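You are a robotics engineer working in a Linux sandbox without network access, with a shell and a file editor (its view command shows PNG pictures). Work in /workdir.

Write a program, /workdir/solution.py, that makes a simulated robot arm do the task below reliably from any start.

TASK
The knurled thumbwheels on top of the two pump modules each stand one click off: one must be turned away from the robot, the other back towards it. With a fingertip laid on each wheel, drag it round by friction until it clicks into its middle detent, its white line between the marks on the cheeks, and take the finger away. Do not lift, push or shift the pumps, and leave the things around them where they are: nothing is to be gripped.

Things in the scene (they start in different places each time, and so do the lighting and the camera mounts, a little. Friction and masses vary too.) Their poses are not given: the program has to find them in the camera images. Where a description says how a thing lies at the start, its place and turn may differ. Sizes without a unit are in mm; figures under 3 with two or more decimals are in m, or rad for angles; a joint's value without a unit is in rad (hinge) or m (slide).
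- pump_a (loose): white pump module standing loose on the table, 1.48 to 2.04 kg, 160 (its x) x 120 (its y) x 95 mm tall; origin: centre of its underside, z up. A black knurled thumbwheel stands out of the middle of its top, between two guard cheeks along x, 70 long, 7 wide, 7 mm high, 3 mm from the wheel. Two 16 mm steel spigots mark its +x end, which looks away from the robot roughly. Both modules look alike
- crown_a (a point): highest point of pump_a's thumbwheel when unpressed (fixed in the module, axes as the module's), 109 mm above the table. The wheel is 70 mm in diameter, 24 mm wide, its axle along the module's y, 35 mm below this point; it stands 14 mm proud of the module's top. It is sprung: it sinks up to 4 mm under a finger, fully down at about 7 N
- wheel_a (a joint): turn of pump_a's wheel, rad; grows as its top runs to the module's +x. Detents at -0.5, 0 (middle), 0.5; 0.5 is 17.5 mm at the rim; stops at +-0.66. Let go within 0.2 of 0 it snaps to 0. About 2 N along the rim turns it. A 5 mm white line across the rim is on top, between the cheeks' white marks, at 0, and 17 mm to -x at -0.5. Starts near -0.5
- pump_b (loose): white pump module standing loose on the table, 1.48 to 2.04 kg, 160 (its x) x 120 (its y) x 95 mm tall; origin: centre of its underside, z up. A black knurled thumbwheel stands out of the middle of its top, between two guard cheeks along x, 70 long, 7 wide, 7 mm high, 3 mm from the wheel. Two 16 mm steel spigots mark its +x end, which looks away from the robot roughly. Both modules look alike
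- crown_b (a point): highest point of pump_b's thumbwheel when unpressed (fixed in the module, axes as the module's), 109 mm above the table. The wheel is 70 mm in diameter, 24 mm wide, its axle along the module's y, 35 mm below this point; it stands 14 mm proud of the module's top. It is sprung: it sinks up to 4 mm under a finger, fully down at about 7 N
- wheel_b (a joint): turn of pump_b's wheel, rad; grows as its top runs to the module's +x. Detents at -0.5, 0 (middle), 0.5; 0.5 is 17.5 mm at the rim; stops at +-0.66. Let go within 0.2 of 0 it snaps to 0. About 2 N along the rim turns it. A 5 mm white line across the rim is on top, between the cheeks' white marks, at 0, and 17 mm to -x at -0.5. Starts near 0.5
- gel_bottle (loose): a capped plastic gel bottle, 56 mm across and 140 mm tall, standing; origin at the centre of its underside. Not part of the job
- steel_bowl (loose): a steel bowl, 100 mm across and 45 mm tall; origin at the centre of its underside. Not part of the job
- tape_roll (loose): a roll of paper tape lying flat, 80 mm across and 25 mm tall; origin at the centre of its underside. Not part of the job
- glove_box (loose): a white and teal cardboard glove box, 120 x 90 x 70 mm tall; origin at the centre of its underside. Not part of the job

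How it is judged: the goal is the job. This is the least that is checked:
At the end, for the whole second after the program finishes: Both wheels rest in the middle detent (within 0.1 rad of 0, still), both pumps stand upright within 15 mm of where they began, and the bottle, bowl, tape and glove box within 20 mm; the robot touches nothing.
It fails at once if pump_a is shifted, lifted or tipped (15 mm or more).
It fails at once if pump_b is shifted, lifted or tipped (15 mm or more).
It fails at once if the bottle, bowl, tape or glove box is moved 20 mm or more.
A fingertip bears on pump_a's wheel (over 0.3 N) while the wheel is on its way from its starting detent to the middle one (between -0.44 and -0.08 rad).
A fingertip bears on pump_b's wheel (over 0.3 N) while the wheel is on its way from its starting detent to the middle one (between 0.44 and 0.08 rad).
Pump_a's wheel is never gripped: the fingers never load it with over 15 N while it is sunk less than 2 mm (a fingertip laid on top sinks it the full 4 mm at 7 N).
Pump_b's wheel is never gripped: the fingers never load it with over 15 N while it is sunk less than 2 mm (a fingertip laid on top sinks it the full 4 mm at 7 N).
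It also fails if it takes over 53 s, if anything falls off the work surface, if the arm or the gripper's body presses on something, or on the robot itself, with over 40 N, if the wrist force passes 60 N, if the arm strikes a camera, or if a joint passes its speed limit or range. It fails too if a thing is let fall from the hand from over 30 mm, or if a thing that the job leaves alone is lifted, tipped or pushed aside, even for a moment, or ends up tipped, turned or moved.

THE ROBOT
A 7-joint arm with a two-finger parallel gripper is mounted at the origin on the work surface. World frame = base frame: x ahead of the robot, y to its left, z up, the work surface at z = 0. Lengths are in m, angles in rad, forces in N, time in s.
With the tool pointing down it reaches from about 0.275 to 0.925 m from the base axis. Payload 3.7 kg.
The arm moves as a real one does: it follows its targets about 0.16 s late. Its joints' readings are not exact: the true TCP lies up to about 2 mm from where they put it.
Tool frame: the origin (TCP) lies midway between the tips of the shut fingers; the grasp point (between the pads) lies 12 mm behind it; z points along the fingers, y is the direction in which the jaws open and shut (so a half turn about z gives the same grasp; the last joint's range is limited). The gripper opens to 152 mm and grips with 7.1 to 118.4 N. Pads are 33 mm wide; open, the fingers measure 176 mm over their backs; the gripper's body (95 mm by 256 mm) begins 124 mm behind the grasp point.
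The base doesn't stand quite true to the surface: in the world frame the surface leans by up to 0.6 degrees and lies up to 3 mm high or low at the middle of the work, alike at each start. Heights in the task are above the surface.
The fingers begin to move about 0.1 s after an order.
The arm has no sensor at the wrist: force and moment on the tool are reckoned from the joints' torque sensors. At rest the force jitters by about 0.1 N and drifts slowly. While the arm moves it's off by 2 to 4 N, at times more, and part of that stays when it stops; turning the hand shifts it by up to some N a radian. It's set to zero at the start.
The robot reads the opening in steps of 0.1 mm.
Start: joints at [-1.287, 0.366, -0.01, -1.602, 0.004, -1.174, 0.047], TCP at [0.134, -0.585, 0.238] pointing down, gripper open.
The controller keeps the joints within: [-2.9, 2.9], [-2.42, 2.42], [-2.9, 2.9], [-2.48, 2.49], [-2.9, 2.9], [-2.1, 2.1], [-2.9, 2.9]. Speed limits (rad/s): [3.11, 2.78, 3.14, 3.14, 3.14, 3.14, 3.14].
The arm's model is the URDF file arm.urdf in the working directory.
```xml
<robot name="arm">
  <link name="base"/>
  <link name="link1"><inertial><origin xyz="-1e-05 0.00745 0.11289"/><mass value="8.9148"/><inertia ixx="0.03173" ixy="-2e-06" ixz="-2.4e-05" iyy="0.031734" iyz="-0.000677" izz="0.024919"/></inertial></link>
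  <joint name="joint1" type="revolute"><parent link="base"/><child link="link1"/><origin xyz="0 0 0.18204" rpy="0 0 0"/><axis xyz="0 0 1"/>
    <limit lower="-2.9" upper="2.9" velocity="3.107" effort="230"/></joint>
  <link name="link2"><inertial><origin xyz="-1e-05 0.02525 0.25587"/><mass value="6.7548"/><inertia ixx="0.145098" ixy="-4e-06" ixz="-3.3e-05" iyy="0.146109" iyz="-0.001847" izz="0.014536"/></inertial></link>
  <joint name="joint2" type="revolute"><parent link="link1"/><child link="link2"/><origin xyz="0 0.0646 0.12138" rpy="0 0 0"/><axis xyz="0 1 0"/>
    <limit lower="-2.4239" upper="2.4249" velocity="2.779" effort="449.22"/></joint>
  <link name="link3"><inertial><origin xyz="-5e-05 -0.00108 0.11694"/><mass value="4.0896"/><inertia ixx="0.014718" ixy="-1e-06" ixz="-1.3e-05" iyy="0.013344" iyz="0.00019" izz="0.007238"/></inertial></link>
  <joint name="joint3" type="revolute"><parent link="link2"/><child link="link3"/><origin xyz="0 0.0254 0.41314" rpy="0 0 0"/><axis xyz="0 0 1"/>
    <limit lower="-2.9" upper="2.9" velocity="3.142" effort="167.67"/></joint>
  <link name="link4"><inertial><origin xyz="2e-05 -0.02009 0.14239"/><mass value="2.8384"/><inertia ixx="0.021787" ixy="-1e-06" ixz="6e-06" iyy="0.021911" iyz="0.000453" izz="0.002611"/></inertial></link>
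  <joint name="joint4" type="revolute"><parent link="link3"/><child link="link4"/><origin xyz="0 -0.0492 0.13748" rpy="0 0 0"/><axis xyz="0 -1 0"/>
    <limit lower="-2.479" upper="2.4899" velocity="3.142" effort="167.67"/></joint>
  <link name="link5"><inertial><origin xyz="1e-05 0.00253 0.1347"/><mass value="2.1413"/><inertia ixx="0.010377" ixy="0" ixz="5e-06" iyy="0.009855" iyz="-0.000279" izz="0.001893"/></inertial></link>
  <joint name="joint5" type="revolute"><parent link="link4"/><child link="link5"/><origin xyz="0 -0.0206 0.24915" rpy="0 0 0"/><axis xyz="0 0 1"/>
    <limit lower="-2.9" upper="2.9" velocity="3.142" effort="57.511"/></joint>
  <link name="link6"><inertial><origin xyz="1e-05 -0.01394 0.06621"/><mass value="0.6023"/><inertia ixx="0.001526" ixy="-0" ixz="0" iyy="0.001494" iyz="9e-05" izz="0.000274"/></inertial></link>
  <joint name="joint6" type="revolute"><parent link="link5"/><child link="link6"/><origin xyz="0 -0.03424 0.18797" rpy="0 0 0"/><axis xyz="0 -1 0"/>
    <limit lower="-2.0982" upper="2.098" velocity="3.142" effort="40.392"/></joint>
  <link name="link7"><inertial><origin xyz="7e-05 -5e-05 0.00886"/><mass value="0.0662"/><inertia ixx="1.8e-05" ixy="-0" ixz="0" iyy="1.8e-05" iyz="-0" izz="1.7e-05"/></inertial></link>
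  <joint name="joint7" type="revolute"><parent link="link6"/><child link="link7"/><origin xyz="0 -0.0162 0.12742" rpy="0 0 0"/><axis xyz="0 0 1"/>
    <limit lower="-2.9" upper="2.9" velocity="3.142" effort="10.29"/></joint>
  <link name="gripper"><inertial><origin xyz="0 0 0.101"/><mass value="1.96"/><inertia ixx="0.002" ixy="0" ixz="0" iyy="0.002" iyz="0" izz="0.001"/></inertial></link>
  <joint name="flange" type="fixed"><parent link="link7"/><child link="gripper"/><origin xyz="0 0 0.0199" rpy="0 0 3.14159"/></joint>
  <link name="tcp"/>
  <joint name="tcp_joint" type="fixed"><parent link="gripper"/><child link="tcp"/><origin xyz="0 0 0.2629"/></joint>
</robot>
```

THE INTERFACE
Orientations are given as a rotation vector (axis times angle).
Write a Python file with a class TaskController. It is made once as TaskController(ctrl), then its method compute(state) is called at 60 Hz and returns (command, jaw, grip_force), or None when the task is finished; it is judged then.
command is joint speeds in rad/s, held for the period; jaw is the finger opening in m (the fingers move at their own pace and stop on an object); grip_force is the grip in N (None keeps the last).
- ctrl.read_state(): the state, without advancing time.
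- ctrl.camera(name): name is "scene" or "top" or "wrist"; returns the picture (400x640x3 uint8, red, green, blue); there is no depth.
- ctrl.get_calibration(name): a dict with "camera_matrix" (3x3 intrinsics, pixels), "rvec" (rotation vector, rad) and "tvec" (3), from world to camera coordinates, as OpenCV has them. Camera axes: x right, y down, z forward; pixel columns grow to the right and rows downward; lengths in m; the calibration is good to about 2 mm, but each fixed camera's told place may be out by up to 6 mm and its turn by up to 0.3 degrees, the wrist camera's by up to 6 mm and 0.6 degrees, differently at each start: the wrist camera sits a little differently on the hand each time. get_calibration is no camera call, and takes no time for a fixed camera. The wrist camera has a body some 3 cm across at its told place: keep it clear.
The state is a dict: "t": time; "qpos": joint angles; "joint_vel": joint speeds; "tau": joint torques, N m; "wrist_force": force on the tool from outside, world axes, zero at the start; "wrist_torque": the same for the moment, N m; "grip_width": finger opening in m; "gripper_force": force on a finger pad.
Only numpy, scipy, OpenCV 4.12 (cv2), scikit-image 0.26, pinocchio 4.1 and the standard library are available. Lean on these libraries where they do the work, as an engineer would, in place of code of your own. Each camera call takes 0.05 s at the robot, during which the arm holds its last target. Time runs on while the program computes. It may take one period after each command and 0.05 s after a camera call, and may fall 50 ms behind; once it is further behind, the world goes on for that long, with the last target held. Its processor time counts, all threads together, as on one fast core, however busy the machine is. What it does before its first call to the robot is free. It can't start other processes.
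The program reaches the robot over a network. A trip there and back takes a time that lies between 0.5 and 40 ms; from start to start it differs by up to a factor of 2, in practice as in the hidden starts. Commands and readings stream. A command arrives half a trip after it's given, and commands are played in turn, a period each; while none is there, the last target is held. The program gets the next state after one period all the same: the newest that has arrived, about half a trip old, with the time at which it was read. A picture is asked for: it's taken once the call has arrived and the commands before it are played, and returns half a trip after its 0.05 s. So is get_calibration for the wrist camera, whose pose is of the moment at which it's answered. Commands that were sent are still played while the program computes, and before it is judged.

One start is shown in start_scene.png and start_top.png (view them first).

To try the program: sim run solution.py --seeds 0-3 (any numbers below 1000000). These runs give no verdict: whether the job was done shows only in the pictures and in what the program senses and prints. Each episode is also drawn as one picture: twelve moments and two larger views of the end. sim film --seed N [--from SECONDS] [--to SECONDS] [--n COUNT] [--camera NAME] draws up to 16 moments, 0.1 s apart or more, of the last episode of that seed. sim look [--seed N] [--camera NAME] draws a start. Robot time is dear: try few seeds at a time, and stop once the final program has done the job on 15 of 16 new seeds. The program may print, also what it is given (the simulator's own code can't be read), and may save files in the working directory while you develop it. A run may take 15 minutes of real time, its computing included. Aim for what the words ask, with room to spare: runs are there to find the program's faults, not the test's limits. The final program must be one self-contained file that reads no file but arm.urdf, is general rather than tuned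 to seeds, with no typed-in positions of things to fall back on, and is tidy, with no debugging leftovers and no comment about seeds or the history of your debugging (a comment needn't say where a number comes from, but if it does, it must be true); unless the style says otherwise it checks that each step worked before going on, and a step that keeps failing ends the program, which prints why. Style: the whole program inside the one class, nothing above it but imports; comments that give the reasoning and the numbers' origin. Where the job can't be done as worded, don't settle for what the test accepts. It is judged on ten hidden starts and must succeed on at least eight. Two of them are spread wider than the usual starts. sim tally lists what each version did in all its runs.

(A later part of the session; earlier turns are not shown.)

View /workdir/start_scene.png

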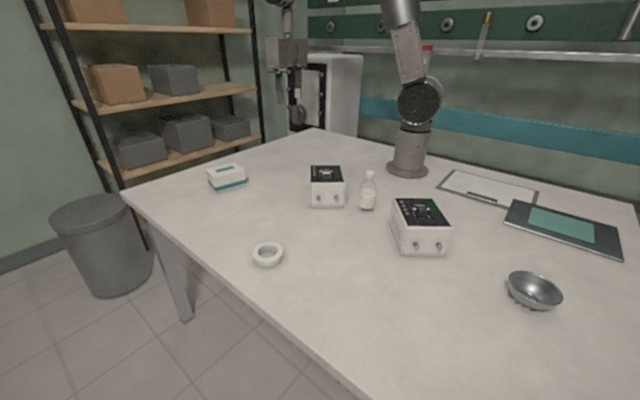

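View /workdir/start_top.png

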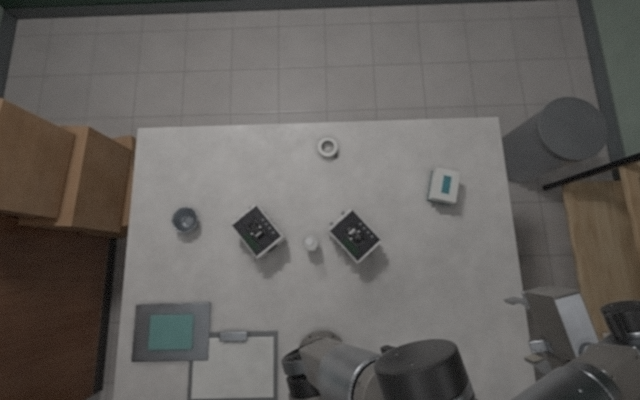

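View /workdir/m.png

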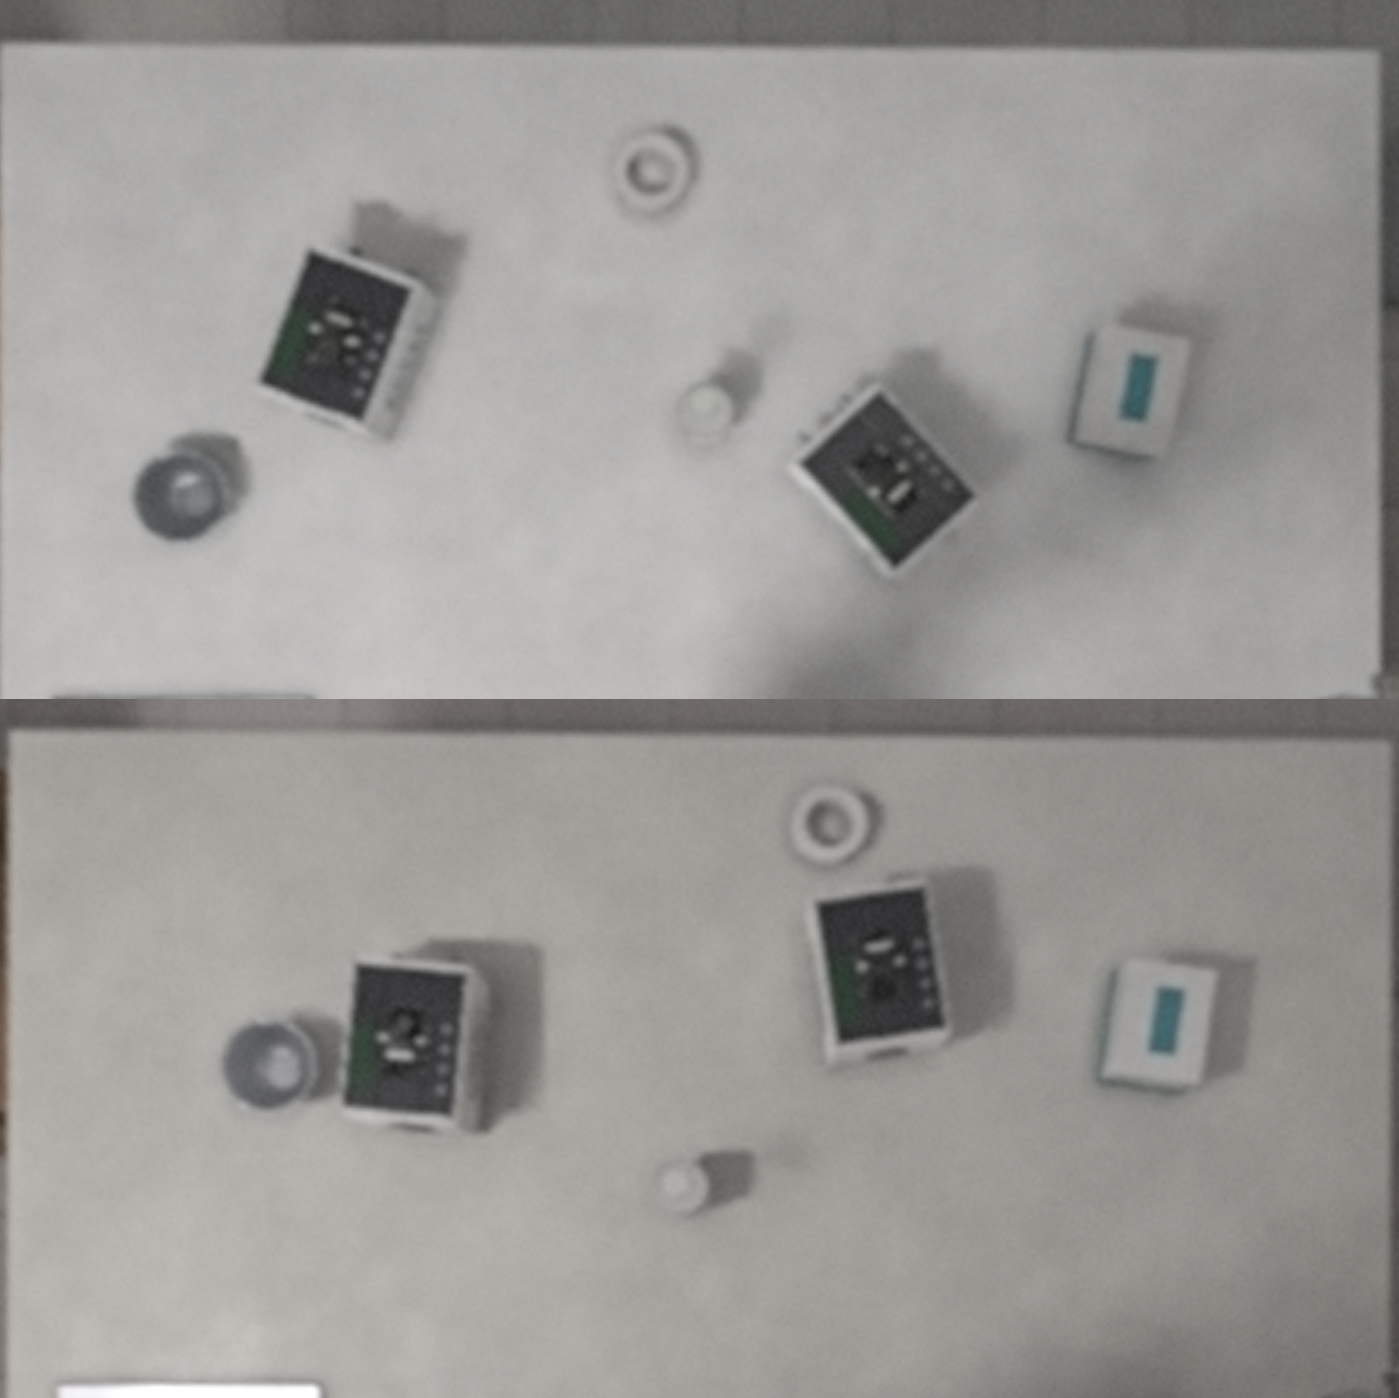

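```bash
cd /workdir; cat > probe1.py <<'E'
import numpy as np, pickle, time, cv2, pinocchio as pin
class TaskController:
    DT=1/60
    def __init__(s, ctrl):
        s.ctrl=ctrl
        s.m=pin.buildModelFromUrdf('arm.urdf'); s.d=s.m.createData(); s.f=s.m.getFrameId('tcp')
        s.st=ctrl.read_state(); s.q=np.array(s.st['qpos']); s.q0=s.q.copy(); s.log=[]; s.pics=[]
        s.g=s.run()
    def fk(s,q):
        pin.framesForwardKinematics(s.m,s.d,q); return s.d.oMf[s.f].homogeneous.copy()
    def ik(s,p,yaw,q):
        c,n=np.cos(yaw),np.sin(yaw); R=np.array([[c,n,0],[n,-c,0],[0,0,-1]]); q=q.copy(); I=[0,1,3,4,5,6]
        for _ in range(50):
            T=s.fk(q); e=np.r_[p-T[:3,3],pin.log3(R@T[:3,:3].T)]
            if np.abs(e).max()<1e-6: break
            J=pin.computeFrameJacobian(s.m,s.d,q,s.f,pin.LOCAL_WORLD_ALIGNED)[:,I]
            dq=np.linalg.solve(J.T@J+1e-5*np.eye(6),J.T@e); q[I]+=dq*min(1,.3/np.abs(dq).max())
        return q
    def step(s,q):
        v=(q-s.q)/s.DT; s.q=q.copy(); return v
    def goto(s,p,yaw,T=None):
        q0=s.q.copy(); q1=s.ik(np.array(p),yaw,q0)
        T=T or max(.6,np.abs(q1-q0).max()*1.875/1.6); n=int(T*60)
        for i in range(1,n+1):
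            u=i/n; yield s.step(q0+(q1-q0)*u**3*(10-15*u+6*u*u))
    def wait(s,T):
        for i in range(int(T*60)): yield np.zeros(7)
    def snap(s,tag):
        s.pics.append((tag,s.ctrl.camera('wrist'),s.ctrl.get_calibration('wrist'),s.st))
    def find(s,img,c):
        res=.004; x1,y1=1.0,.7
        K=np.array(c['camera_matrix']);R=cv2.Rodrigues(np.array(c['rvec'],float))[0];t=np.ravel(c['tvec'])
        H=K@np.column_stack([R[:,0],R[:,1],R[:,2]*.095+t])@np.array([[0,-res,x1],[-res,0,y1],[0,0,1]])
        g=cv2.warpPerspective(cv2.cvtColor(img,cv2.COLOR_RGB2GRAY),H,(350,200),flags=cv2.WARP_INVERSE_MAP|cv2.INTER_LINEAR).astype(np.float32)
        v,u=np.mgrid[-26:27,-26:27]*-res; S=[]; A=np.radians(np.arange(-90,90,5))
        for a in A:
            x=np.abs(v*np.cos(a)+u*np.sin(a)); y=np.abs(-v*np.sin(a)+u*np.cos(a))
            d=np.maximum(x-.073,y-.054); k=(d<-.002)&(d>-.02); r=(d>.002)&(d<.008)
            S.append(cv2.filter2D(np.log(g+5),-1,(r/r.sum()-k/k.sum()).astype(np.float32)))
        S=np.array(S); B=S.max(0); out=[]
        for _ in range(4):
            i,j=np.unravel_index(B.argmax(),B.shape); out.append((x1-i*res,y1-j*res,A[S[:,i,j].argmax()],B[i,j])); cv2.circle(B,(int(j),int(i)),28,-9,-1)
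        return out
    def run(s):
        top=(s.ctrl.camera('top'),s.ctrl.get_calibration('top')); P=s.find(*top); print(np.round(P,3))
        for k,(x,y,a,_) in enumerate(sorted(P[:2],key=lambda p:p[1])):
            yield from s.goto([x,y,.24],a); yield from s.wait(.5); s.snap((k,'hi'))
            for da in (1.57,-1.57,0):
                yield from s.goto([x,y,.19],a+da); yield from s.wait(.5); s.snap((k,da))
            b=np.array([x-.04*np.cos(a),y-.04*np.sin(a),.135])
            yield from s.goto(b,a,1); yield from s.wait(.5); s.snap((k,'back'))
            yield from s.goto([x,y,.14],a,1); yield from s.wait(.5); s.snap((k,'lo'))
            for i in range(120): yield s.step(s.ik(np.array([x,y,.14-.016*i/120]),a,s.q))
            yield from s.wait(.5); s.snap((k,'lo2'))
            yield from s.goto([x,y,.24],a,1)
        pickle.dump(dict(top=top,P=P,pics=s.pics,log=s.log),open('d/p1_%d.pkl'%int(time.time()*1000),'wb'))
    def compute(s,st):
        s.st=st; v=next(s.g,None); s.log.append((st,s.q.copy()))
        return None if v is None else (v,0.,20.)
E
sim run probe1.py --seeds 0-1; python -c "
import pickle,glob,cv2,numpy as np
for n,f in enumerate(sorted(glob.glob('d/p1*'))):
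    D=pickle.load(open(f,'rb')); I=[p[1][...,::-1] for p in D['pics']]
    I=I[:4]+[I[4],I[6],I[11],I[13]]
    cv2.imwrite(f'm{n}.png',np.vstack([np.hstack(I[i:i+2]) for i in range(0,8,2)]))
"
```

View /workdir/m0.png

```text
seed 0: ran (36.71 s, 0.11 s of it while the program computed)
  peaks (forces smoothed over 0.04 s; joint_speed as a share of its limit): {'wrist_N': 5.1, 'joint_speed': 0.51}
  printed:
    [[ 0.636 -0.18   0.175  0.808]
     [ 0.56   0.296 -0.087  0.738]
     [ 0.756  0.66   0.     0.192]
     [ 0.564  0.416 -0.087  0.177]]
seed 1: ran (37.82 s, 0.1 s of it while the program computed)
  peaks (forces smoothed over 0.04 s; joint_speed as a share of its limit): {'wrist_N': 3.71, 'joint_speed': 0.51}
  printed:
    [[ 0.564  0.364 -0.349  0.843]
     [ 0.42  -0.188  0.698  0.717]
     [ 0.412  0.492 -1.571  0.241]
     [ 0.296 -0.66   0.     0.179]]
seed 0 drawn, picture: /workdir/pics/film_4_0.png
seed 1 drawn, picture: /workdir/pics/film_4_1.png
2 run
```

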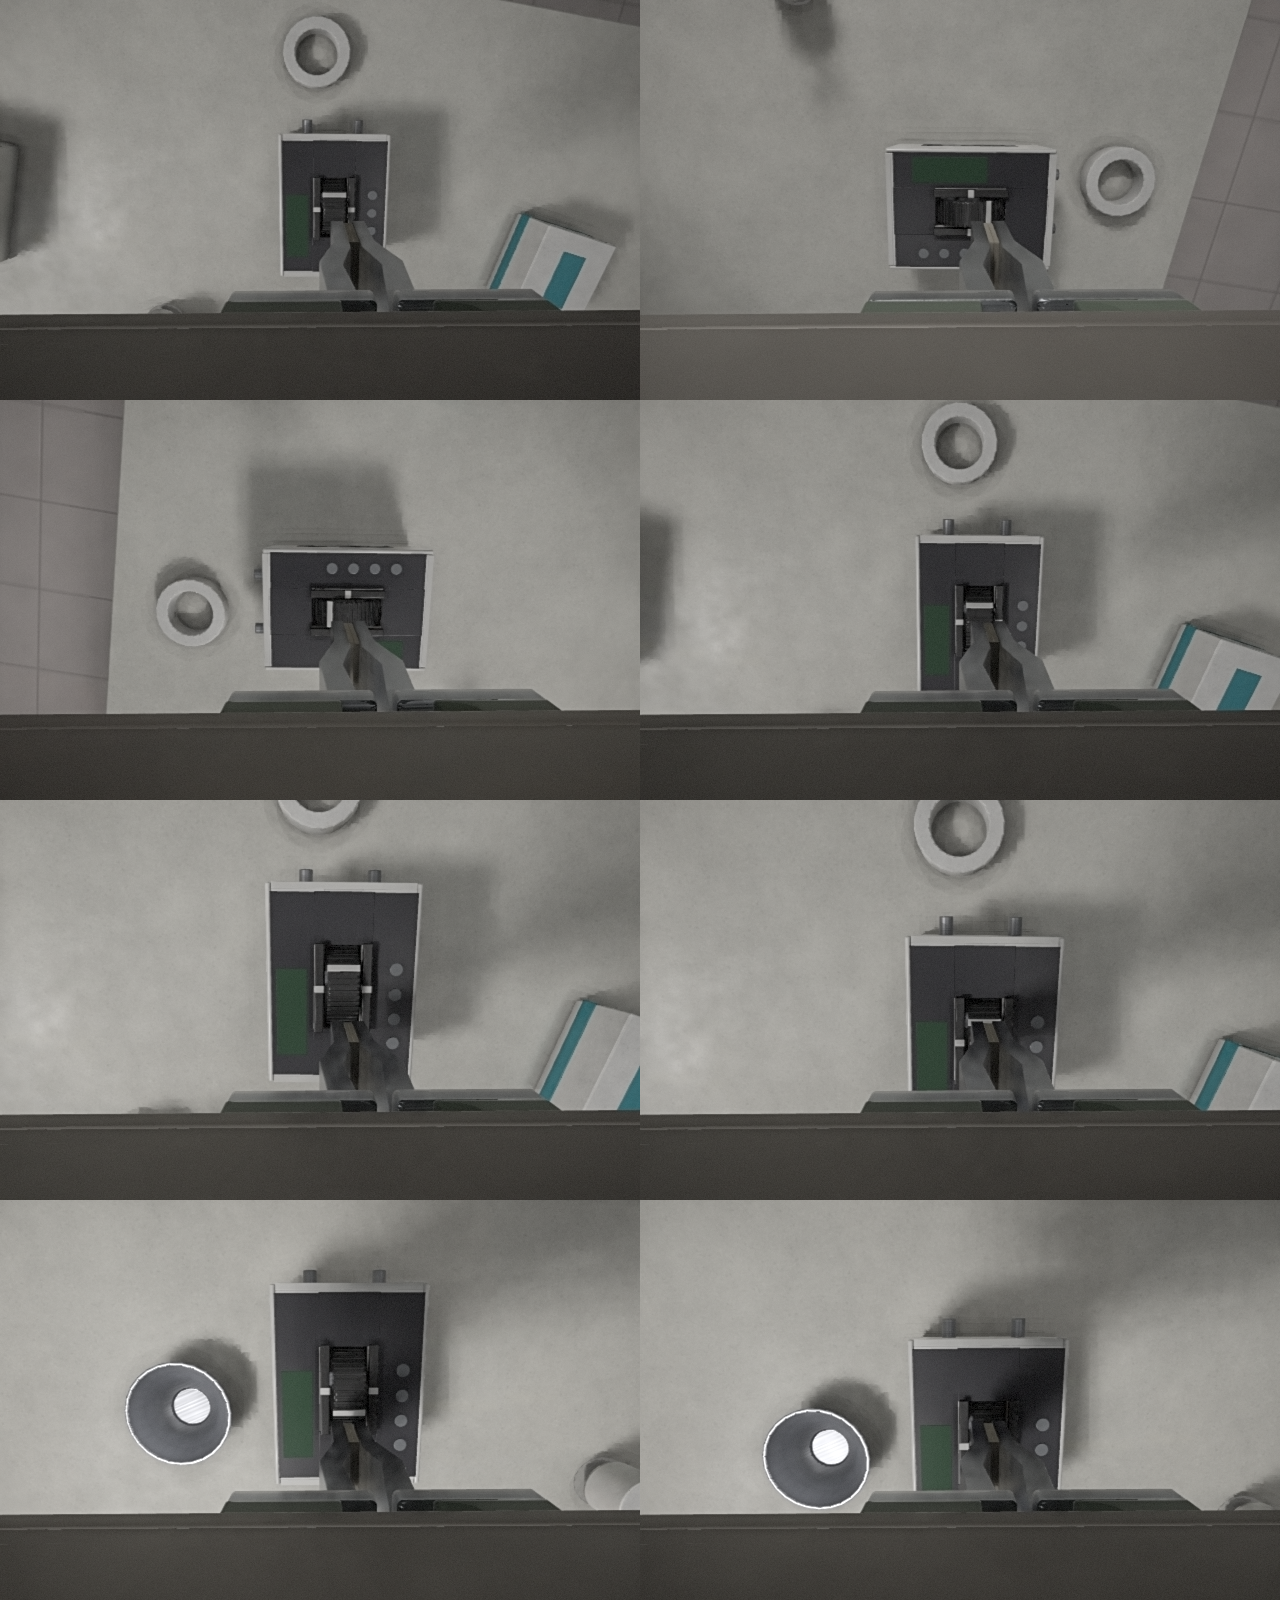

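```bash
cd /workdir; cat > plot.py <<'E'
import cv2,numpy as np
def plot(t,series,W=1500,H=260):
    out=[]
    for name,Y in series:
        Y=np.array(Y).reshape(len(t),-1); im=np.full((H,W,3),255,np.uint8); lo,hi=Y.min(),Y.max()+1e-9
        X=(t-t[0])/(t[-1]-t[0])*(W-60)+50
        st=10**np.floor(np.log10((hi-lo)/2.5)); st*= 2 if (hi-lo)/st>13 else 1
        for g in np.arange(np.ceil(lo/st)*st,hi,st):
            y=int(H-10-(g-lo)/(hi-lo)*(H-25)); cv2.line(im,(50,y),(W,y),(225,)*3); cv2.putText(im,'%g'%round(g,4),(0,y+4),0,.4,(0,0,0))
        for g in np.arange(np.ceil(t[0]),t[-1]):
            x=int(np.interp(g,t,X)); cv2.line(im,(x,0),(x,H),(225,)*3); cv2.putText(im,'%g'%g,(x,H-1),0,.35,(0,0,0))
        for y,c in zip(Y.T,[(0,0,255),(0,160,0),(255,0,0),(0,0,0),(255,0,255),(0,170,255),(200,200,0)]):
            cv2.polylines(im,[np.c_[X,H-10-(y-lo)/(hi-lo)*(H-25)].astype(np.int32)],False,c,1)
        cv2.putText(im,name,(60,12),0,.5,(0,0,0)); out.append(im)
    return np.vstack(out)
E
python -c "
import pickle,glob,cv2,numpy as np,pinocchio as pin
from plot import plot
m=pin.buildModelFromUrdf('arm.urdf');d=m.createData();f=m.getFrameId('tcp')
def fk(q):
    pin.framesForwardKinematics(m,d,q);return d.oMf[f].translation.copy()
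o=[];Z=[]
for n,fn in enumerate(sorted(glob.glob('d/p1*'))):
    D=pickle.load(open(fn,'rb')); L=D['log']; t=np.array([l[0]['t'] for l in L])
    o.append(plot(t,[('F',[l[0]['wrist_force'] for l in L]),('err mm',[np.clip(1e3*(fk(l[0]['qpos'])-fk(l[1])),-4,4) for l in L])]))
    Z.append(np.hstack([cv2.resize((255*(D['pics'][i][1][120:300,285:410,::-1]/255)**.6).astype(np.uint8),None,fx=4,fy=4,interpolation=cv2.INTER_CUBIC) for i in (4,6,11)]))
cv2.imwrite('m.png',np.vstack(o));cv2.imwrite('m0.png',np.vstack(Z))
print(L[-1][0]['grip_width'])
"
```

View /workdir/m.png

View /workdir/m0.png

View /workdir/pics/film_4_0.png

```text
0.000438
```

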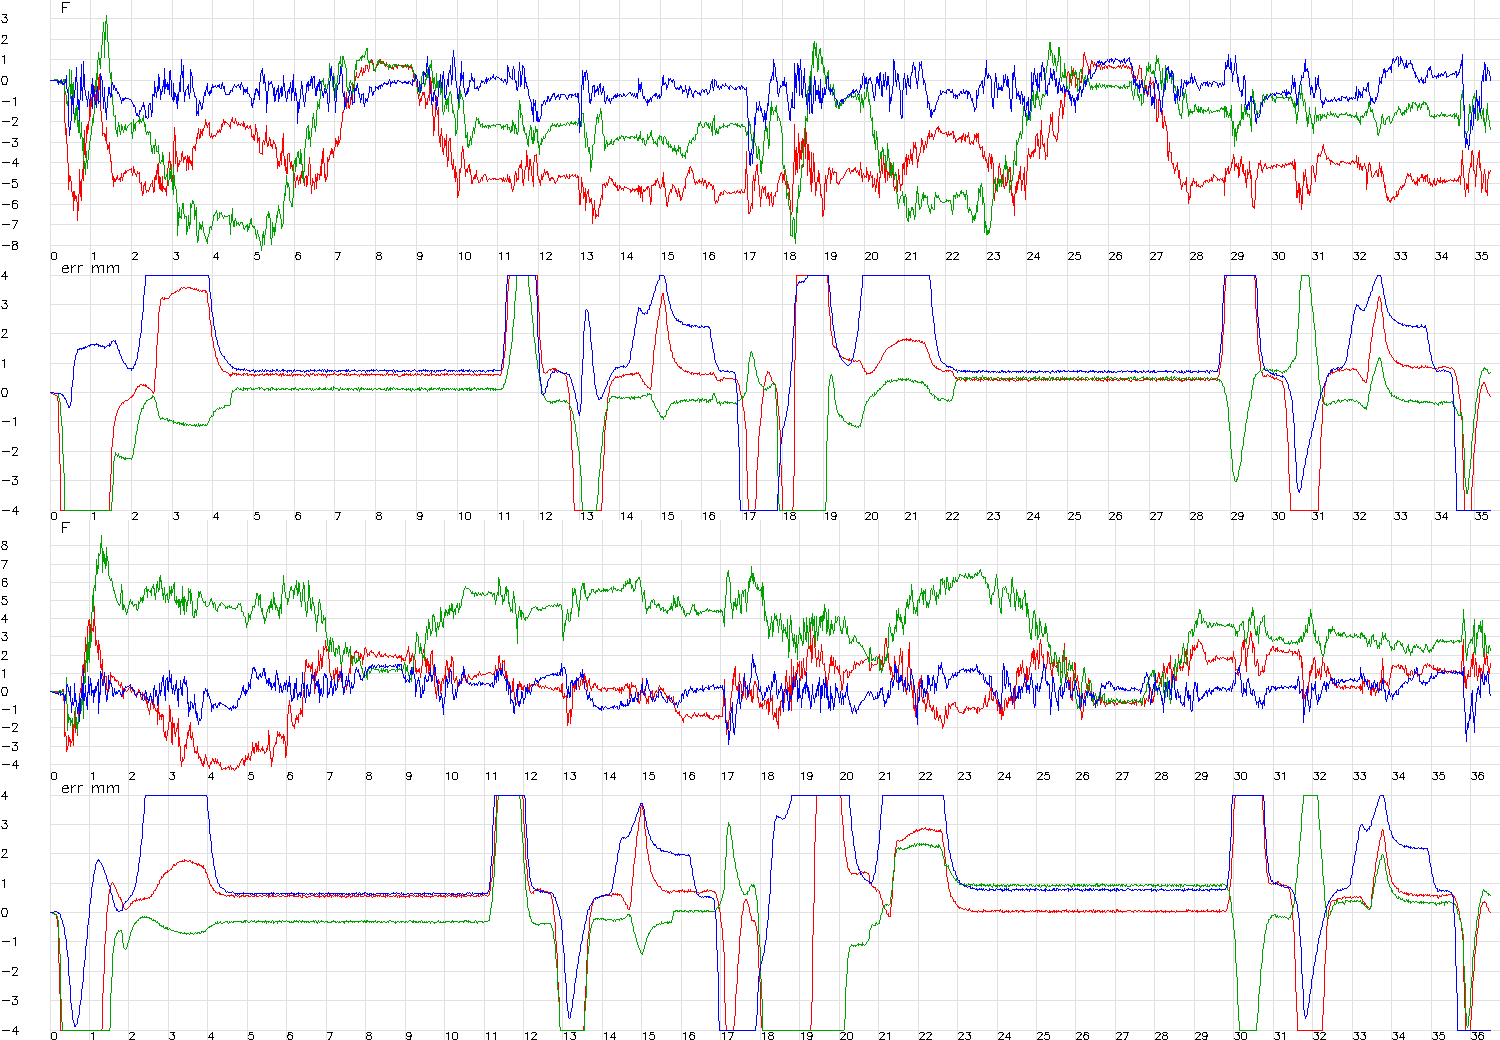

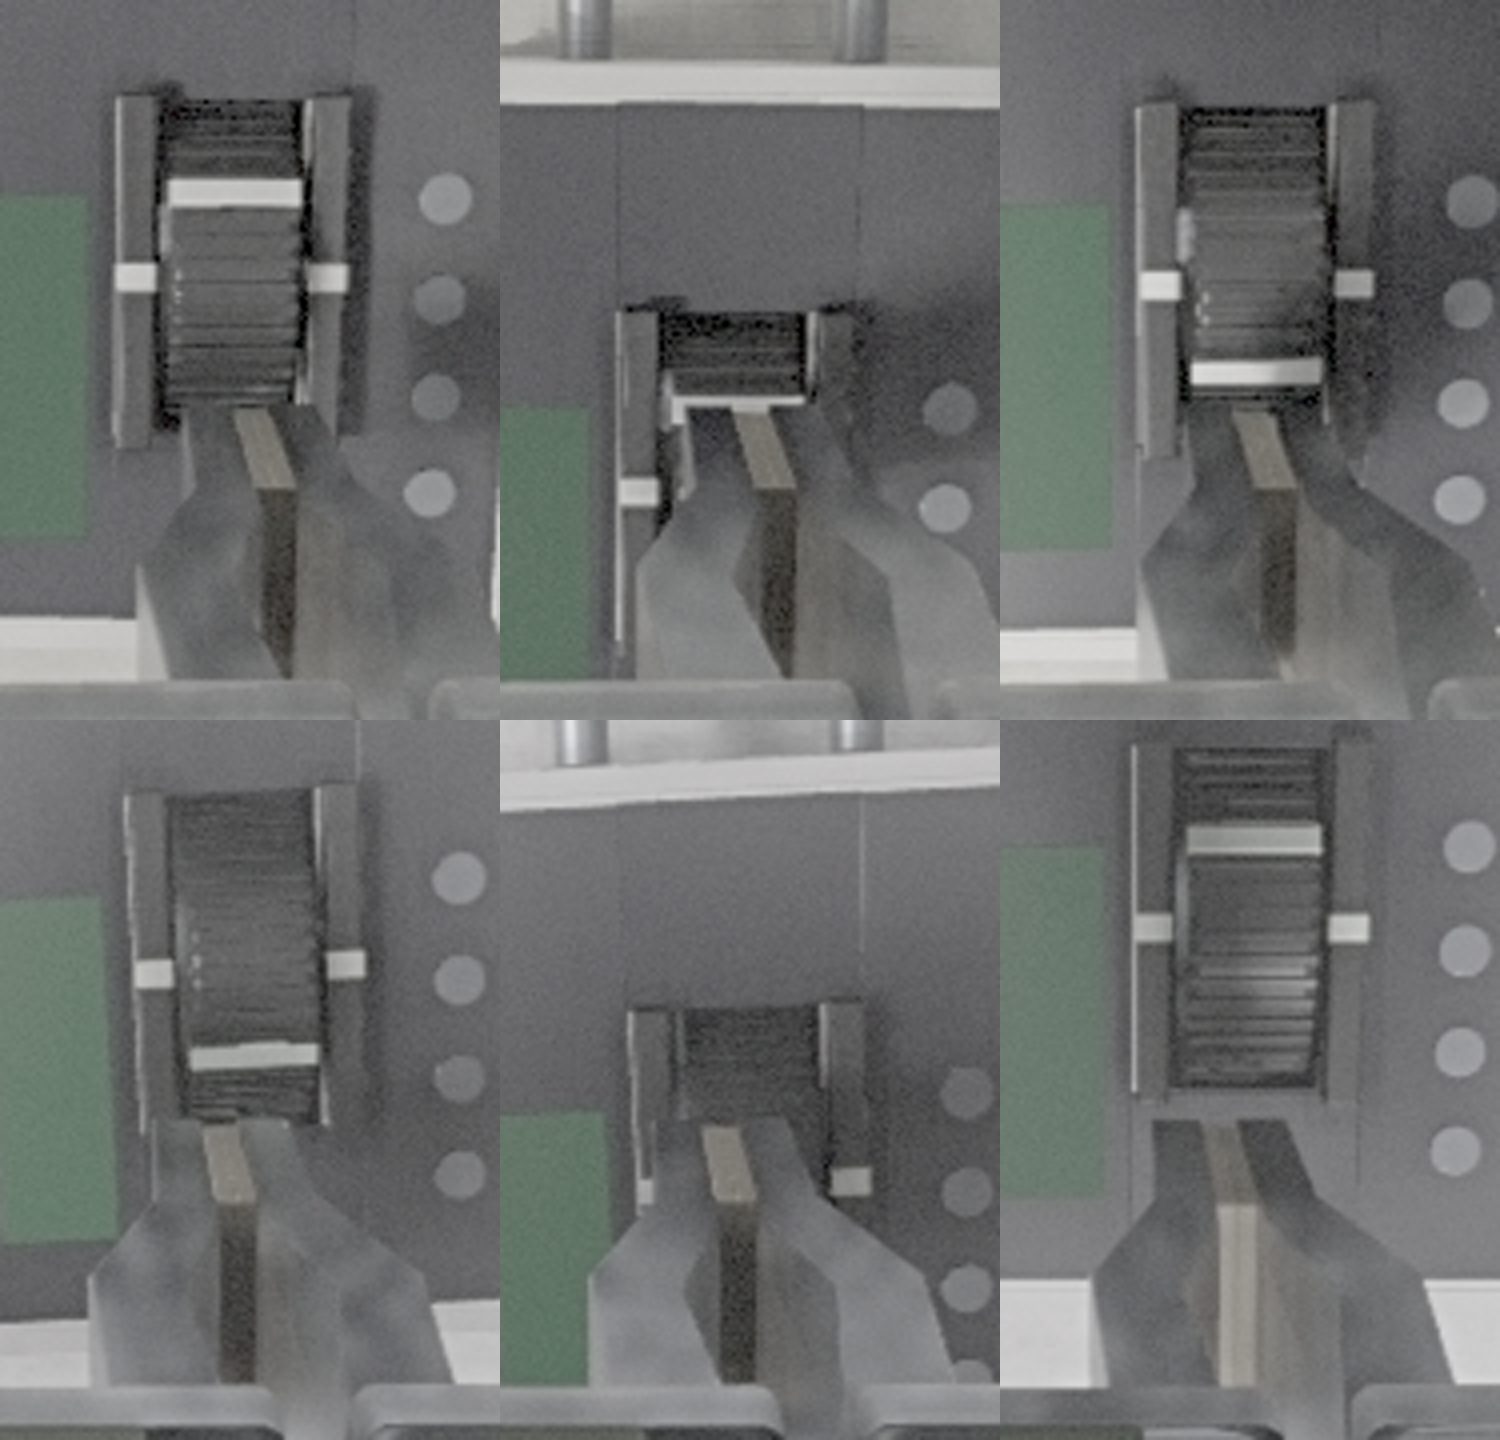

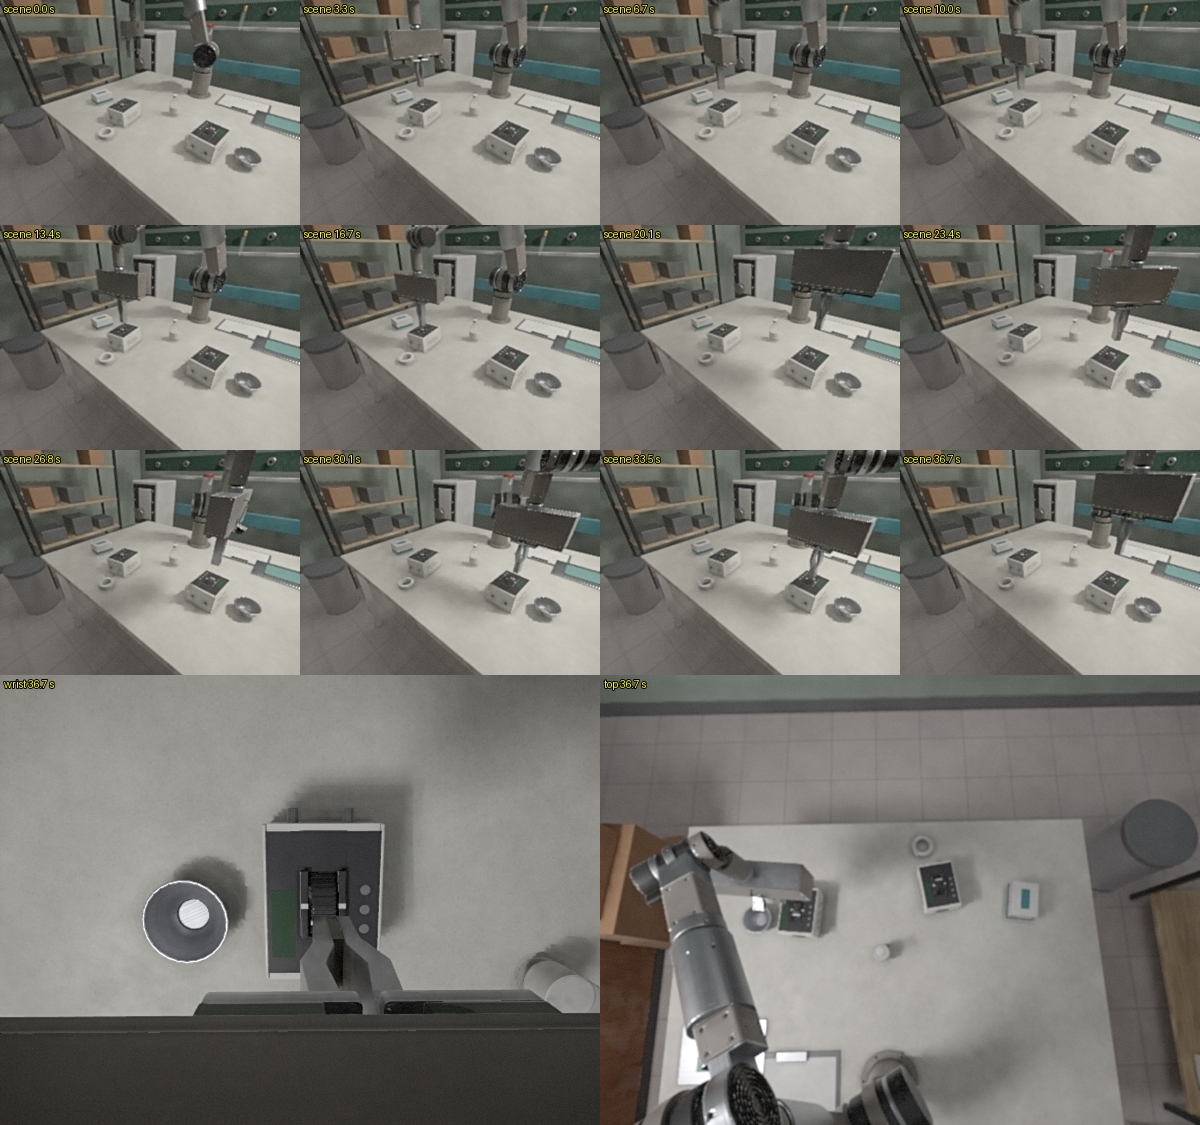

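```bash
cd /workdir; cat > solution.py <<'E'
import cv2
import numpy as np
import pinocchio as pin
from scipy import ndimage


class TaskController:
    """Clicks the thumbwheel of each of two pumps into its middle detent.

    The top camera finds the pumps roughly; the wrist camera finds the cheek
    marks and reads the white line; the wheel's height is found by touch. The
    flat end of the shut fingers then rolls the wheel as a rack does a pinion,
    and the wrist camera reads the line again. The job is one generator that
    yields a joint-speed command per period. Units are m, rad, N and s.
    """

    class StepFailed(Exception):
        """A step did not work; the message says why."""

    # Robot, from its description.
    DT = 1 / 60
    TIME_LIMIT = 53.0
    JOINT_LIMITS = np.array([2.9, 2.42, 2.9, 2.48, 2.9, 2.1, 2.9])
    IK_JOINTS = [0, 1, 3, 4, 5, 6]  # joint 3 stays put, so the elbow stays up
    JOINT_SPEED = 1.6               # about half the speed limits
    SETTLE = 0.5                    # three times the arm's 0.16 s lag
    GRIP = 20.0                     # only holds the empty fingers together

    # Pump, from the task's description.
    TOP_Z = 0.095
    MARK_Z = 0.102                  # top of the 7 mm cheeks
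    MARK_Y = 0.0185                 # half the wheel + gap + half a cheek
    CROWN_Z = 0.109
    RADIUS = 0.035
    DETENT = 0.5
    CENTRED = 0.1
    PANEL = (0.073, 0.054)          # half sizes of the dark top, off a picture

    # Looking: the fingertips stay 30 mm above the tallest thing (the bottle)
    # and stand back from the wheel so that they don't hide it.
    VIEW_Z = 0.170
    VIEW_BACK = 0.040

    # Touching. The surface's offset (3 mm) and lean (4 mm at 0.4 m from the
    # middle) and the TCP's error (2 mm) put the crown up to 9 mm high or low.
    HOVER_Z = CROWN_Z + 0.013
    FLOOR_Z = CROWN_Z - 0.015       # 9 mm low, sunk 4 mm, and 2 mm spare
    TOUCH_SPEED = 0.005
    DRAG_TIME = 2.0
    PRESS = (6.0, 8.0, 10.0)        # per try; well under the 15 N of a grip
    OVERLOAD = 14.0

    def __init__(self, ctrl):
        self.ctrl = ctrl
        self.model = pin.buildModelFromUrdf("arm.urdf")
        self.data = self.model.createData()
        self.tcp = self.model.getFrameId("tcp")
        self.state = ctrl.read_state()
        self.q = np.array(self.state["qpos"], float)  # the joints' target
        pose = self.forward(self.q)
        self.pos = pose.translation                   # the TCP's target
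        self.yaw = np.arctan2(pose.rotation[1, 0], pose.rotation[0, 0])
        self.view_error = None                        # see calibrate_view
        self.job = self.run()

    def compute(self, state):
        self.state = state
        speeds = next(self.job, None)
        return None if speeds is None else (speeds, 0.0, self.GRIP)

    # ---------------------------------------------------------------- the job

    def run(self):
        try:
            for number, (centre, yaw) in enumerate(self.find_pumps(), 1):
                yield from self.centre_wheel(f"pump {number}", centre, yaw)
            print("done: both wheels seen in the middle detent")
        except self.StepFailed as failure:
            print(f"stopped: {failure}")
            yield from self.move(self.pos[:2], self.VIEW_Z, self.yaw)
            yield from self.wait(self.SETTLE)

    def centre_wheel(self, name, centre, yaw):
        if self.view_error is None:
            centre, yaw, turn = yield from self.calibrate_view(centre, yaw)
        else:
            centre, yaw, turn = yield from self.inspect(centre, yaw)
        print(f"{name}: at {np.round(centre, 4)}, yaw {yaw:.2f}, wheel {turn:+.2f}")
        start = centre
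        for press in self.PRESS:
            if abs(turn) < self.CENTRED:
                break
            # A try, with the look after it, takes up to 11 s.
            if self.state["t"] > self.TIME_LIMIT - 11.0:
                raise self.StepFailed(f"no time left to turn the wheel of {name}")
            yield from self.roll(centre, yaw, -np.sign(turn), press)
            centre, yaw, turn = yield from self.inspect(centre, yaw)
            shift = np.linalg.norm(centre - start)
            print(f"{name}: wheel {turn:+.2f}, pump seen {1e3 * shift:.1f} mm from its start")
            if shift > 0.007:  # half of what is allowed
                raise self.StepFailed(f"{name} is sliding on the table")
        if abs(turn) >= self.CENTRED:
            raise self.StepFailed(f"the wheel of {name} stays at {turn:+.2f} rad")

    def roll(self, centre, yaw, direction, press):
        """Lay the fingertips on the wheel, drag it one detent, and lift off.

        The tips are 33 mm long in the drag's direction, so a 17.5 mm stroke
        centred on the crown keeps their flat end on the crown throughout.
        """
        stroke = direction * self.DETENT * self.RADIUS * self.heading(yaw)
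        start = centre - stroke / 2
        yield from self.move(start, self.HOVER_Z, yaw)
        yield from self.wait(0.3)
        zero = yield from self.press_down(press)
        yield from self.wait(0.3)
        for share in self.ease(self.DRAG_TIME):
            if self.state["wrist_force"][2] - zero > self.OVERLOAD:
                break
            yield self.step([*(start + share * stroke), self.pos[2]], yaw)
        yield from self.wait(0.4)
        yield from self.move(self.pos[:2], self.HOVER_Z, yaw)

    def press_down(self, press):
        """Descend until the wheel bears `press`; return the force's zero."""
        lifts = []
        zero = None
        while True:
            lifts.append(self.state["wrist_force"][2])
            if len(lifts) == 30:
                zero = np.mean(lifts)
            if zero is not None and np.mean(lifts[-3:]) - zero > press - 1.0:
                return zero
            if self.pos[2] < self.FLOOR_Z:
                raise self.StepFailed("no wheel felt under the fingertips")
            yield self.step(self.pos - [0, 0, self.TOUCH_SPEED * self.DT], self.yaw)

    # ---------------------------------------------------------------- looking

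    def find_pumps(self):
        """Rough (centre, yaw) of both pumps, the one nearer the hand first."""
        for _ in range(3):
            # The square covers the arm's reach ahead of its base.
            found = self.find_panels(self.picture("top"), np.array([0.58, 0.0]), 0.0,
                                     (0.40, 0.80), 0.004, np.radians(np.arange(-90, 90, 5)), 2)
            if len(found) == 2:
                break
        else:
            raise self.StepFailed(f"the top camera shows {len(found)} of the 2 pumps")
        pumps = []
        for centre, yaw in found:
            # Of the long axis's two directions, take the one away from the base.
            bearing = np.arctan2(centre[1], centre[0])
            pumps.append((centre, bearing + (yaw - bearing + np.pi / 2) % np.pi - np.pi / 2))
        return sorted(pumps, key=lambda pump: np.linalg.norm(pump[0] - self.pos[:2]))

    def calibrate_view(self, centre, yaw):
        """Inspect a pump, and measure the wrist camera's error on the way.

        The camera's mount may be out by 6 mm and 0.6 degrees, too much for a
        24 mm wheel. Seen from the same height and stand-off, that error is one
        vector in the hand's frame: seen = true + R(hand yaw) @ error. Two
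        looks a quarter turn apart give both the error and the true place.
        """
        bearing = np.arctan2(centre[1], centre[0])
        side = yaw - np.copysign(np.pi / 2, yaw - bearing)  # towards joint 7's middle
        seen_side, _, _ = yield from self.look(centre, yaw, side)
        seen, seen_yaw, turn = yield from self.look(centre, yaw, yaw)
        self.view_error = np.linalg.solve(self.rotation(yaw) - self.rotation(side), seen - seen_side)
        print(f"wrist camera error {np.round(1e3 * self.view_error, 1)} mm")
        if np.linalg.norm(self.view_error) > 0.018:  # beyond the mount's tolerance
            raise self.StepFailed("the two looks at the first pump disagree")
        return seen - self.rotation(yaw) @ self.view_error, seen_yaw, turn

    def inspect(self, centre, yaw):
        """True centre, yaw and wheel turn of the pump near `centre`."""
        seen, seen_yaw, turn = yield from self.look(centre, yaw, yaw)
        return seen - self.rotation(yaw) @ self.view_error, seen_yaw, turn

    def look(self, centre, yaw, hand_yaw):
        """Centre, yaw and wheel turn of a pump as the wrist camera has them."""
        # A second and third try stand elsewhere, in case of glare or a shadow.
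        for back in self.VIEW_BACK + np.array([0.0, 0.012, 0.024]):
            yield from self.move(centre - back * self.heading(hand_yaw), self.VIEW_Z, hand_yaw)
            yield from self.wait(self.SETTLE)
            reading = self.read_pump(self.picture("wrist"), centre, yaw)
            if reading is not None:
                return reading
        raise self.StepFailed(f"can't make out the wheel near {np.round(centre, 3)}")

    def read_pump(self, picture, centre, yaw):
        """Panel, then marks, then line: each narrows the search for the next."""
        panels = self.find_panels(picture, centre, yaw, (0.135, 0.135), 0.003,
                                  np.radians(np.arange(-12, 13, 2)), 1)
        marks = self.find_marks(picture, *panels[0]) if panels else None
        turn = self.find_line(picture, *marks) if marks else None
        return None if turn is None else (*marks, turn)

    def find_panels(self, picture, centre, yaw, half_size, pitch, turns, count):
        """Up to `count` dark rectangles in a white rim, as (centre, yaw)."""
        x, y = self.grid(half_size, pitch)
        plan = self.sample(picture, centre, yaw, x, y, self.TOP_Z)
        kx, ky = self.grid((0.1, 0.1), pitch)
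        scores = []
        for turn in turns:
            along = kx * np.cos(turn) + ky * np.sin(turn)
            across = ky * np.cos(turn) - kx * np.sin(turn)
            outside = np.maximum(abs(along) - self.PANEL[0], abs(across) - self.PANEL[1])
            rim = (outside > 0.001) & (outside < 0.007)
            panel = (outside < -0.001) & (outside > -0.015)
            kernel = rim / rim.sum() - panel / panel.sum()
            scores.append(cv2.filter2D(plan, -1, kernel, borderType=cv2.BORDER_REPLICATE))
        best, best_turn = np.max(scores, axis=0), np.argmax(scores, axis=0)
        found = []
        # In trials pumps scored over 0.6 and other things under 0.3.
        while len(found) < count and best.max() > 0.35:
            at = np.unravel_index(best.argmax(), best.shape)
            found.append((centre + self.rotation(yaw) @ [x[at], y[at]], yaw + turns[best_turn[at]]))
            best[np.hypot(x - x[at], y - y[at]) < 0.11] = 0  # pumps are 120 mm wide
        return found

    def find_marks(self, picture, centre, yaw):
        """(centre, yaw) from the two white marks on the cheeks, or None."""
        pitch = 0.00025
        x, y = self.grid((0.014, 0.036), pitch)
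        plan = self.sample(picture, centre, yaw, x, y, self.MARK_Z)
        # A mark (5 x 7 mm) is brighter than the cheek before and behind it and
        # the panel outside it. Inside it there may be the wheel's white line.
        patch = cv2.blur(plan, (round(0.007 / pitch) + 1, round(0.005 / pitch) + 1))
        along, across = round(0.005 / pitch), round(0.007 / pitch)
        marks = []
        for side in (1, -1):
            around = (np.roll(patch, along, 0) + np.roll(patch, -along, 0)
                      + np.roll(patch, -side * across, 1)) / 3
            near = (abs(x) < 0.006) & (abs(y - side * self.MARK_Y) < 0.006)
            score = np.where(near, patch - around, 0)
            at = np.unravel_index(score.argmax(), score.shape)
            if score[at] < 0.3:
                return None
            marks.append(np.array([x[at], y[at]]))
        span = marks[0] - marks[1]
        if abs(span[1] - 2 * self.MARK_Y) > 0.004 or abs(span[0]) > 0.004:
            return None
        return centre + self.rotation(yaw) @ np.mean(marks, axis=0), yaw - np.arctan2(*span)

    def find_line(self, picture, centre, yaw):
        """Turn of the wheel from its white line, or None."""
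        angle, y = np.meshgrid(np.arange(-0.85, 0.855, 0.01), np.linspace(-0.009, 0.009, 13), indexing="ij")
        rim = self.sample(picture, centre, yaw, self.RADIUS * np.sin(angle), y,
                          self.CROWN_Z - self.RADIUS * (1 - np.cos(angle)))
        profile = np.median(rim, axis=1)
        # The line is 0.14 rad wide; the opening wipes out the knurls' thin glints.
        score = ndimage.uniform_filter1d(ndimage.grey_opening(profile, 9), 15) - np.median(profile)
        best = score.argmax()
        rival = score[abs(angle[:, 0] - angle[best, 0]) > 0.2].max()
        return angle[best, 0] if score[best] > max(0.5, rival + 0.2) else None

    def picture(self, name):
        """Log brightness, in which contrasts don't depend on the lighting, and calibration."""
        grey = cv2.cvtColor(self.ctrl.camera(name), cv2.COLOR_RGB2GRAY)
        return np.log(grey.astype(np.float32) + 5), self.ctrl.get_calibration(name)

    def sample(self, picture, centre, yaw, x, y, z):
        """The picture's values at points given in a frame at `centre`, turned by `yaw`."""
        image, calibration = picture
        flat = np.stack([x, y], axis=-1) @ self.rotation(yaw).T + centre
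        world = np.dstack([flat, np.broadcast_to(z, x.shape)])
        turn = cv2.Rodrigues(np.asarray(calibration["rvec"], float))[0]
        rays = (world @ turn.T + np.ravel(calibration["tvec"])) @ np.transpose(calibration["camera_matrix"])
        pixels = (rays[..., :2] / rays[..., 2:]).astype(np.float32)
        return cv2.remap(image, pixels, None, cv2.INTER_LINEAR, borderMode=cv2.BORDER_REPLICATE)

    @staticmethod
    def grid(half_size, pitch):
        counts = [round(half / pitch) for half in half_size]
        return np.meshgrid(*(pitch * np.arange(-n, n + 1) for n in counts), indexing="ij")

    # ----------------------------------------------------------------- moving

    def move(self, xy, z, yaw):
        """Ease to a pose, swinging round the base rather than cutting past it."""
        start = np.array([np.hypot(*self.pos[:2]), np.arctan2(self.pos[1], self.pos[0]), self.pos[2], self.yaw])
        end = np.array([np.hypot(*xy), np.arctan2(xy[1], xy[0]), z, yaw])
        joint_travel = abs(self.inverse([*xy, z], yaw) - self.q).max()
        # The easing's peak speed is 1.875 times its mean.
        for share in self.ease(max(0.7, 1.875 * joint_travel / self.JOINT_SPEED)):
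            radius, bearing, height, hand_yaw = start + share * (end - start)
            yield self.step([*(radius * self.heading(bearing)), height], hand_yaw)

    def wait(self, duration):
        for _ in range(round(duration / self.DT)):
            yield np.zeros(7)

    def step(self, pos, yaw):
        """Joint speeds that bring the target to this pose in one period."""
        q = self.inverse(pos, yaw)
        speeds = (q - self.q) / self.DT
        self.q, self.pos, self.yaw = q, np.array(pos), yaw
        return speeds

    def inverse(self, pos, yaw):
        """Joint angles for the tool pointing down with its x along `yaw`."""
        wanted = pin.rpy.rpyToMatrix(np.pi, 0.0, yaw)
        q = self.q.copy()
        for _ in range(60):
            pose = self.forward(q)
            error = np.r_[pos - pose.translation, pin.log3(wanted @ pose.rotation.T)]
            if abs(error).max() < 1e-6 and np.all(abs(q) < self.JOINT_LIMITS):
                return q
            jacobian = pin.computeFrameJacobian(self.model, self.data, q, self.tcp, pin.LOCAL_WORLD_ALIGNED)
            change = np.linalg.lstsq(jacobian[:, self.IK_JOINTS], error, rcond=1e-4)[0]
            q[self.IK_JOINTS] += change / max(1.0, abs(change).max() / 0.3)
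        raise self.StepFailed(f"{np.round(pos, 3)} is out of the arm's reach")

    def forward(self, q):
        pin.framesForwardKinematics(self.model, self.data, q)
        return self.data.oMf[self.tcp].copy()

    def ease(self, duration):
        """Minimum-jerk shares of a move, one per period, ending at 1."""
        u = np.linspace(0, 1, round(duration / self.DT) + 1)[1:]
        return u ** 3 * (10 - 15 * u + 6 * u ** 2)

    @staticmethod
    def heading(yaw):
        return np.array([np.cos(yaw), np.sin(yaw)])

    @staticmethod
    def rotation(yaw):
        return np.array([[np.cos(yaw), -np.sin(yaw)], [np.sin(yaw), np.cos(yaw)]])
E
cat > tail.py <<'E'

import pickle, time
_Base=TaskController
class TaskController(_Base):
    def __init__(s,ctrl):
        s.log=[]; s.pics=[]; s.reads=[]; super().__init__(ctrl)
    def picture(s,name):
        p=super().picture(name); s.pics.append((name,np.round(np.exp(p[0])-5).astype(np.uint8),p[1],s.state['t'])); return p
    def read_pump(s,p,c,y):
        r=super().read_pump(p,c,y); s.reads.append((len(s.pics)-1,c,y,r)); return r
    def compute(s,st):
        r=super().compute(st); s.log.append((st,s.pos.copy(),s.yaw))
        if r is None: pickle.dump(dict(log=s.log,pics=s.pics,reads=s.reads),open('d/r_%d.pkl'%int(time.time()*1000),'wb'))
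        return r
E
cat > off.py <<'E'
import pickle,glob,cv2,numpy as np,time
from solution import TaskController as T
s=T.__new__(T)
def P(i,c): return np.log(cv2.cvtColor(i,cv2.COLOR_RGB2GRAY).astype(np.float32)+5),c
for f in sorted(glob.glob('d/p1*')):
    D=pickle.load(open(f,'rb')); s.picture=lambda n:P(*D['top']); s.pos=np.array([.13,-.58,0])
    t=time.time(); pu=s.find_pumps(); print(pu,time.time()-t)
    for tag,i,c,st in D['pics']:
        t=time.time(); print(tag,s.read_pump(P(i,c),*pu[tag[0]]),round(time.time()-t,3))
E
python off.py
```

```text
[(array([ 0.636, -0.18 ]), np.float64(0.1745329251994332)), (array([0.56 , 0.296]), np.float64(-0.08726646259971638))] 0.24565482139587402
(0, 'hi') (array([ 0.62388526, -0.18327851]), np.float64(0.16111091245934211), np.float64(0.5000000000000012)) 0.031
(0, 1.57) (array([ 0.6304887 , -0.18617585]), np.float64(0.14769373394021781), np.float64(0.5000000000000012)) 0.025
(0, -1.57) None 0.023
(0, 0) None 0.023
(0, 'back') (array([ 0.62466728, -0.18339448]), np.float64(0.1745329251994332), np.float64(0.5000000000000012)) 0.025
(0, 'lo') None 0.023
(0, 'lo2') None 0.025
(1, 'hi') None 0.024
(1, 1.57) (array([0.55209592, 0.28740618]), np.float64(-0.0939330305035846), np.float64(-0.48999999999999966)) 0.025
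(1, -1.57) None 0.023
(1, 0) None 0.027
(1, 'back') (array([0.54626191, 0.29243378]), np.float64(-0.08059989469584815), np.float64(-0.49999999999999967)) 0.025
(1, 'lo') None 0.026
(1, 'lo2') None 0.026
[(array([ 0.42 , -0.188]), np.float64(0.7853981633974483)), (array([0.564, 0.364]), np.float64(-0.34906585039886595))] 0.22925162315368652
(0, 'hi') (array([ 0.41753022, -0.19637031]), np.float64(0.743780269726239), np.float64(-0.46999999999999964)) 0.03
(0, 1.57) None 0.029
(0, -1.57) None 0.028
(0, 0) None 0.026
(0, 'back') (array([ 0.41823223, -0.19613173]), np.float64(0.7448798109191014), np.float64(-0.47999999999999965)) 0.028
(0, 'lo') None 0.029
(0, 'lo2') None 0.027
(1, 'hi') (array([0.56359277, 0.3592264 ]), np.float64(-0.34906585039886595), np.float64(0.5000000000000012)) 0.029
(1, 1.57) None 0.027
(1, -1.57) None 0.028
(1, 0) (array([0.56387045, 0.35925835]), np.float64(-0.34906585039886595), np.float64(0.5100000000000012)) 0.025
(1, 'back') (array([0.56446855, 0.35943973]), np.float64(-0.34906585039886595), np.float64(0.5000000000000012)) 0.027
(1, 'lo') (array([0.56439384, 0.35959994]), np.float64(-0.3688001303204752), np.float64(0.4900000000000012)) 0.027
(1, 'lo2') None 0.024
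```

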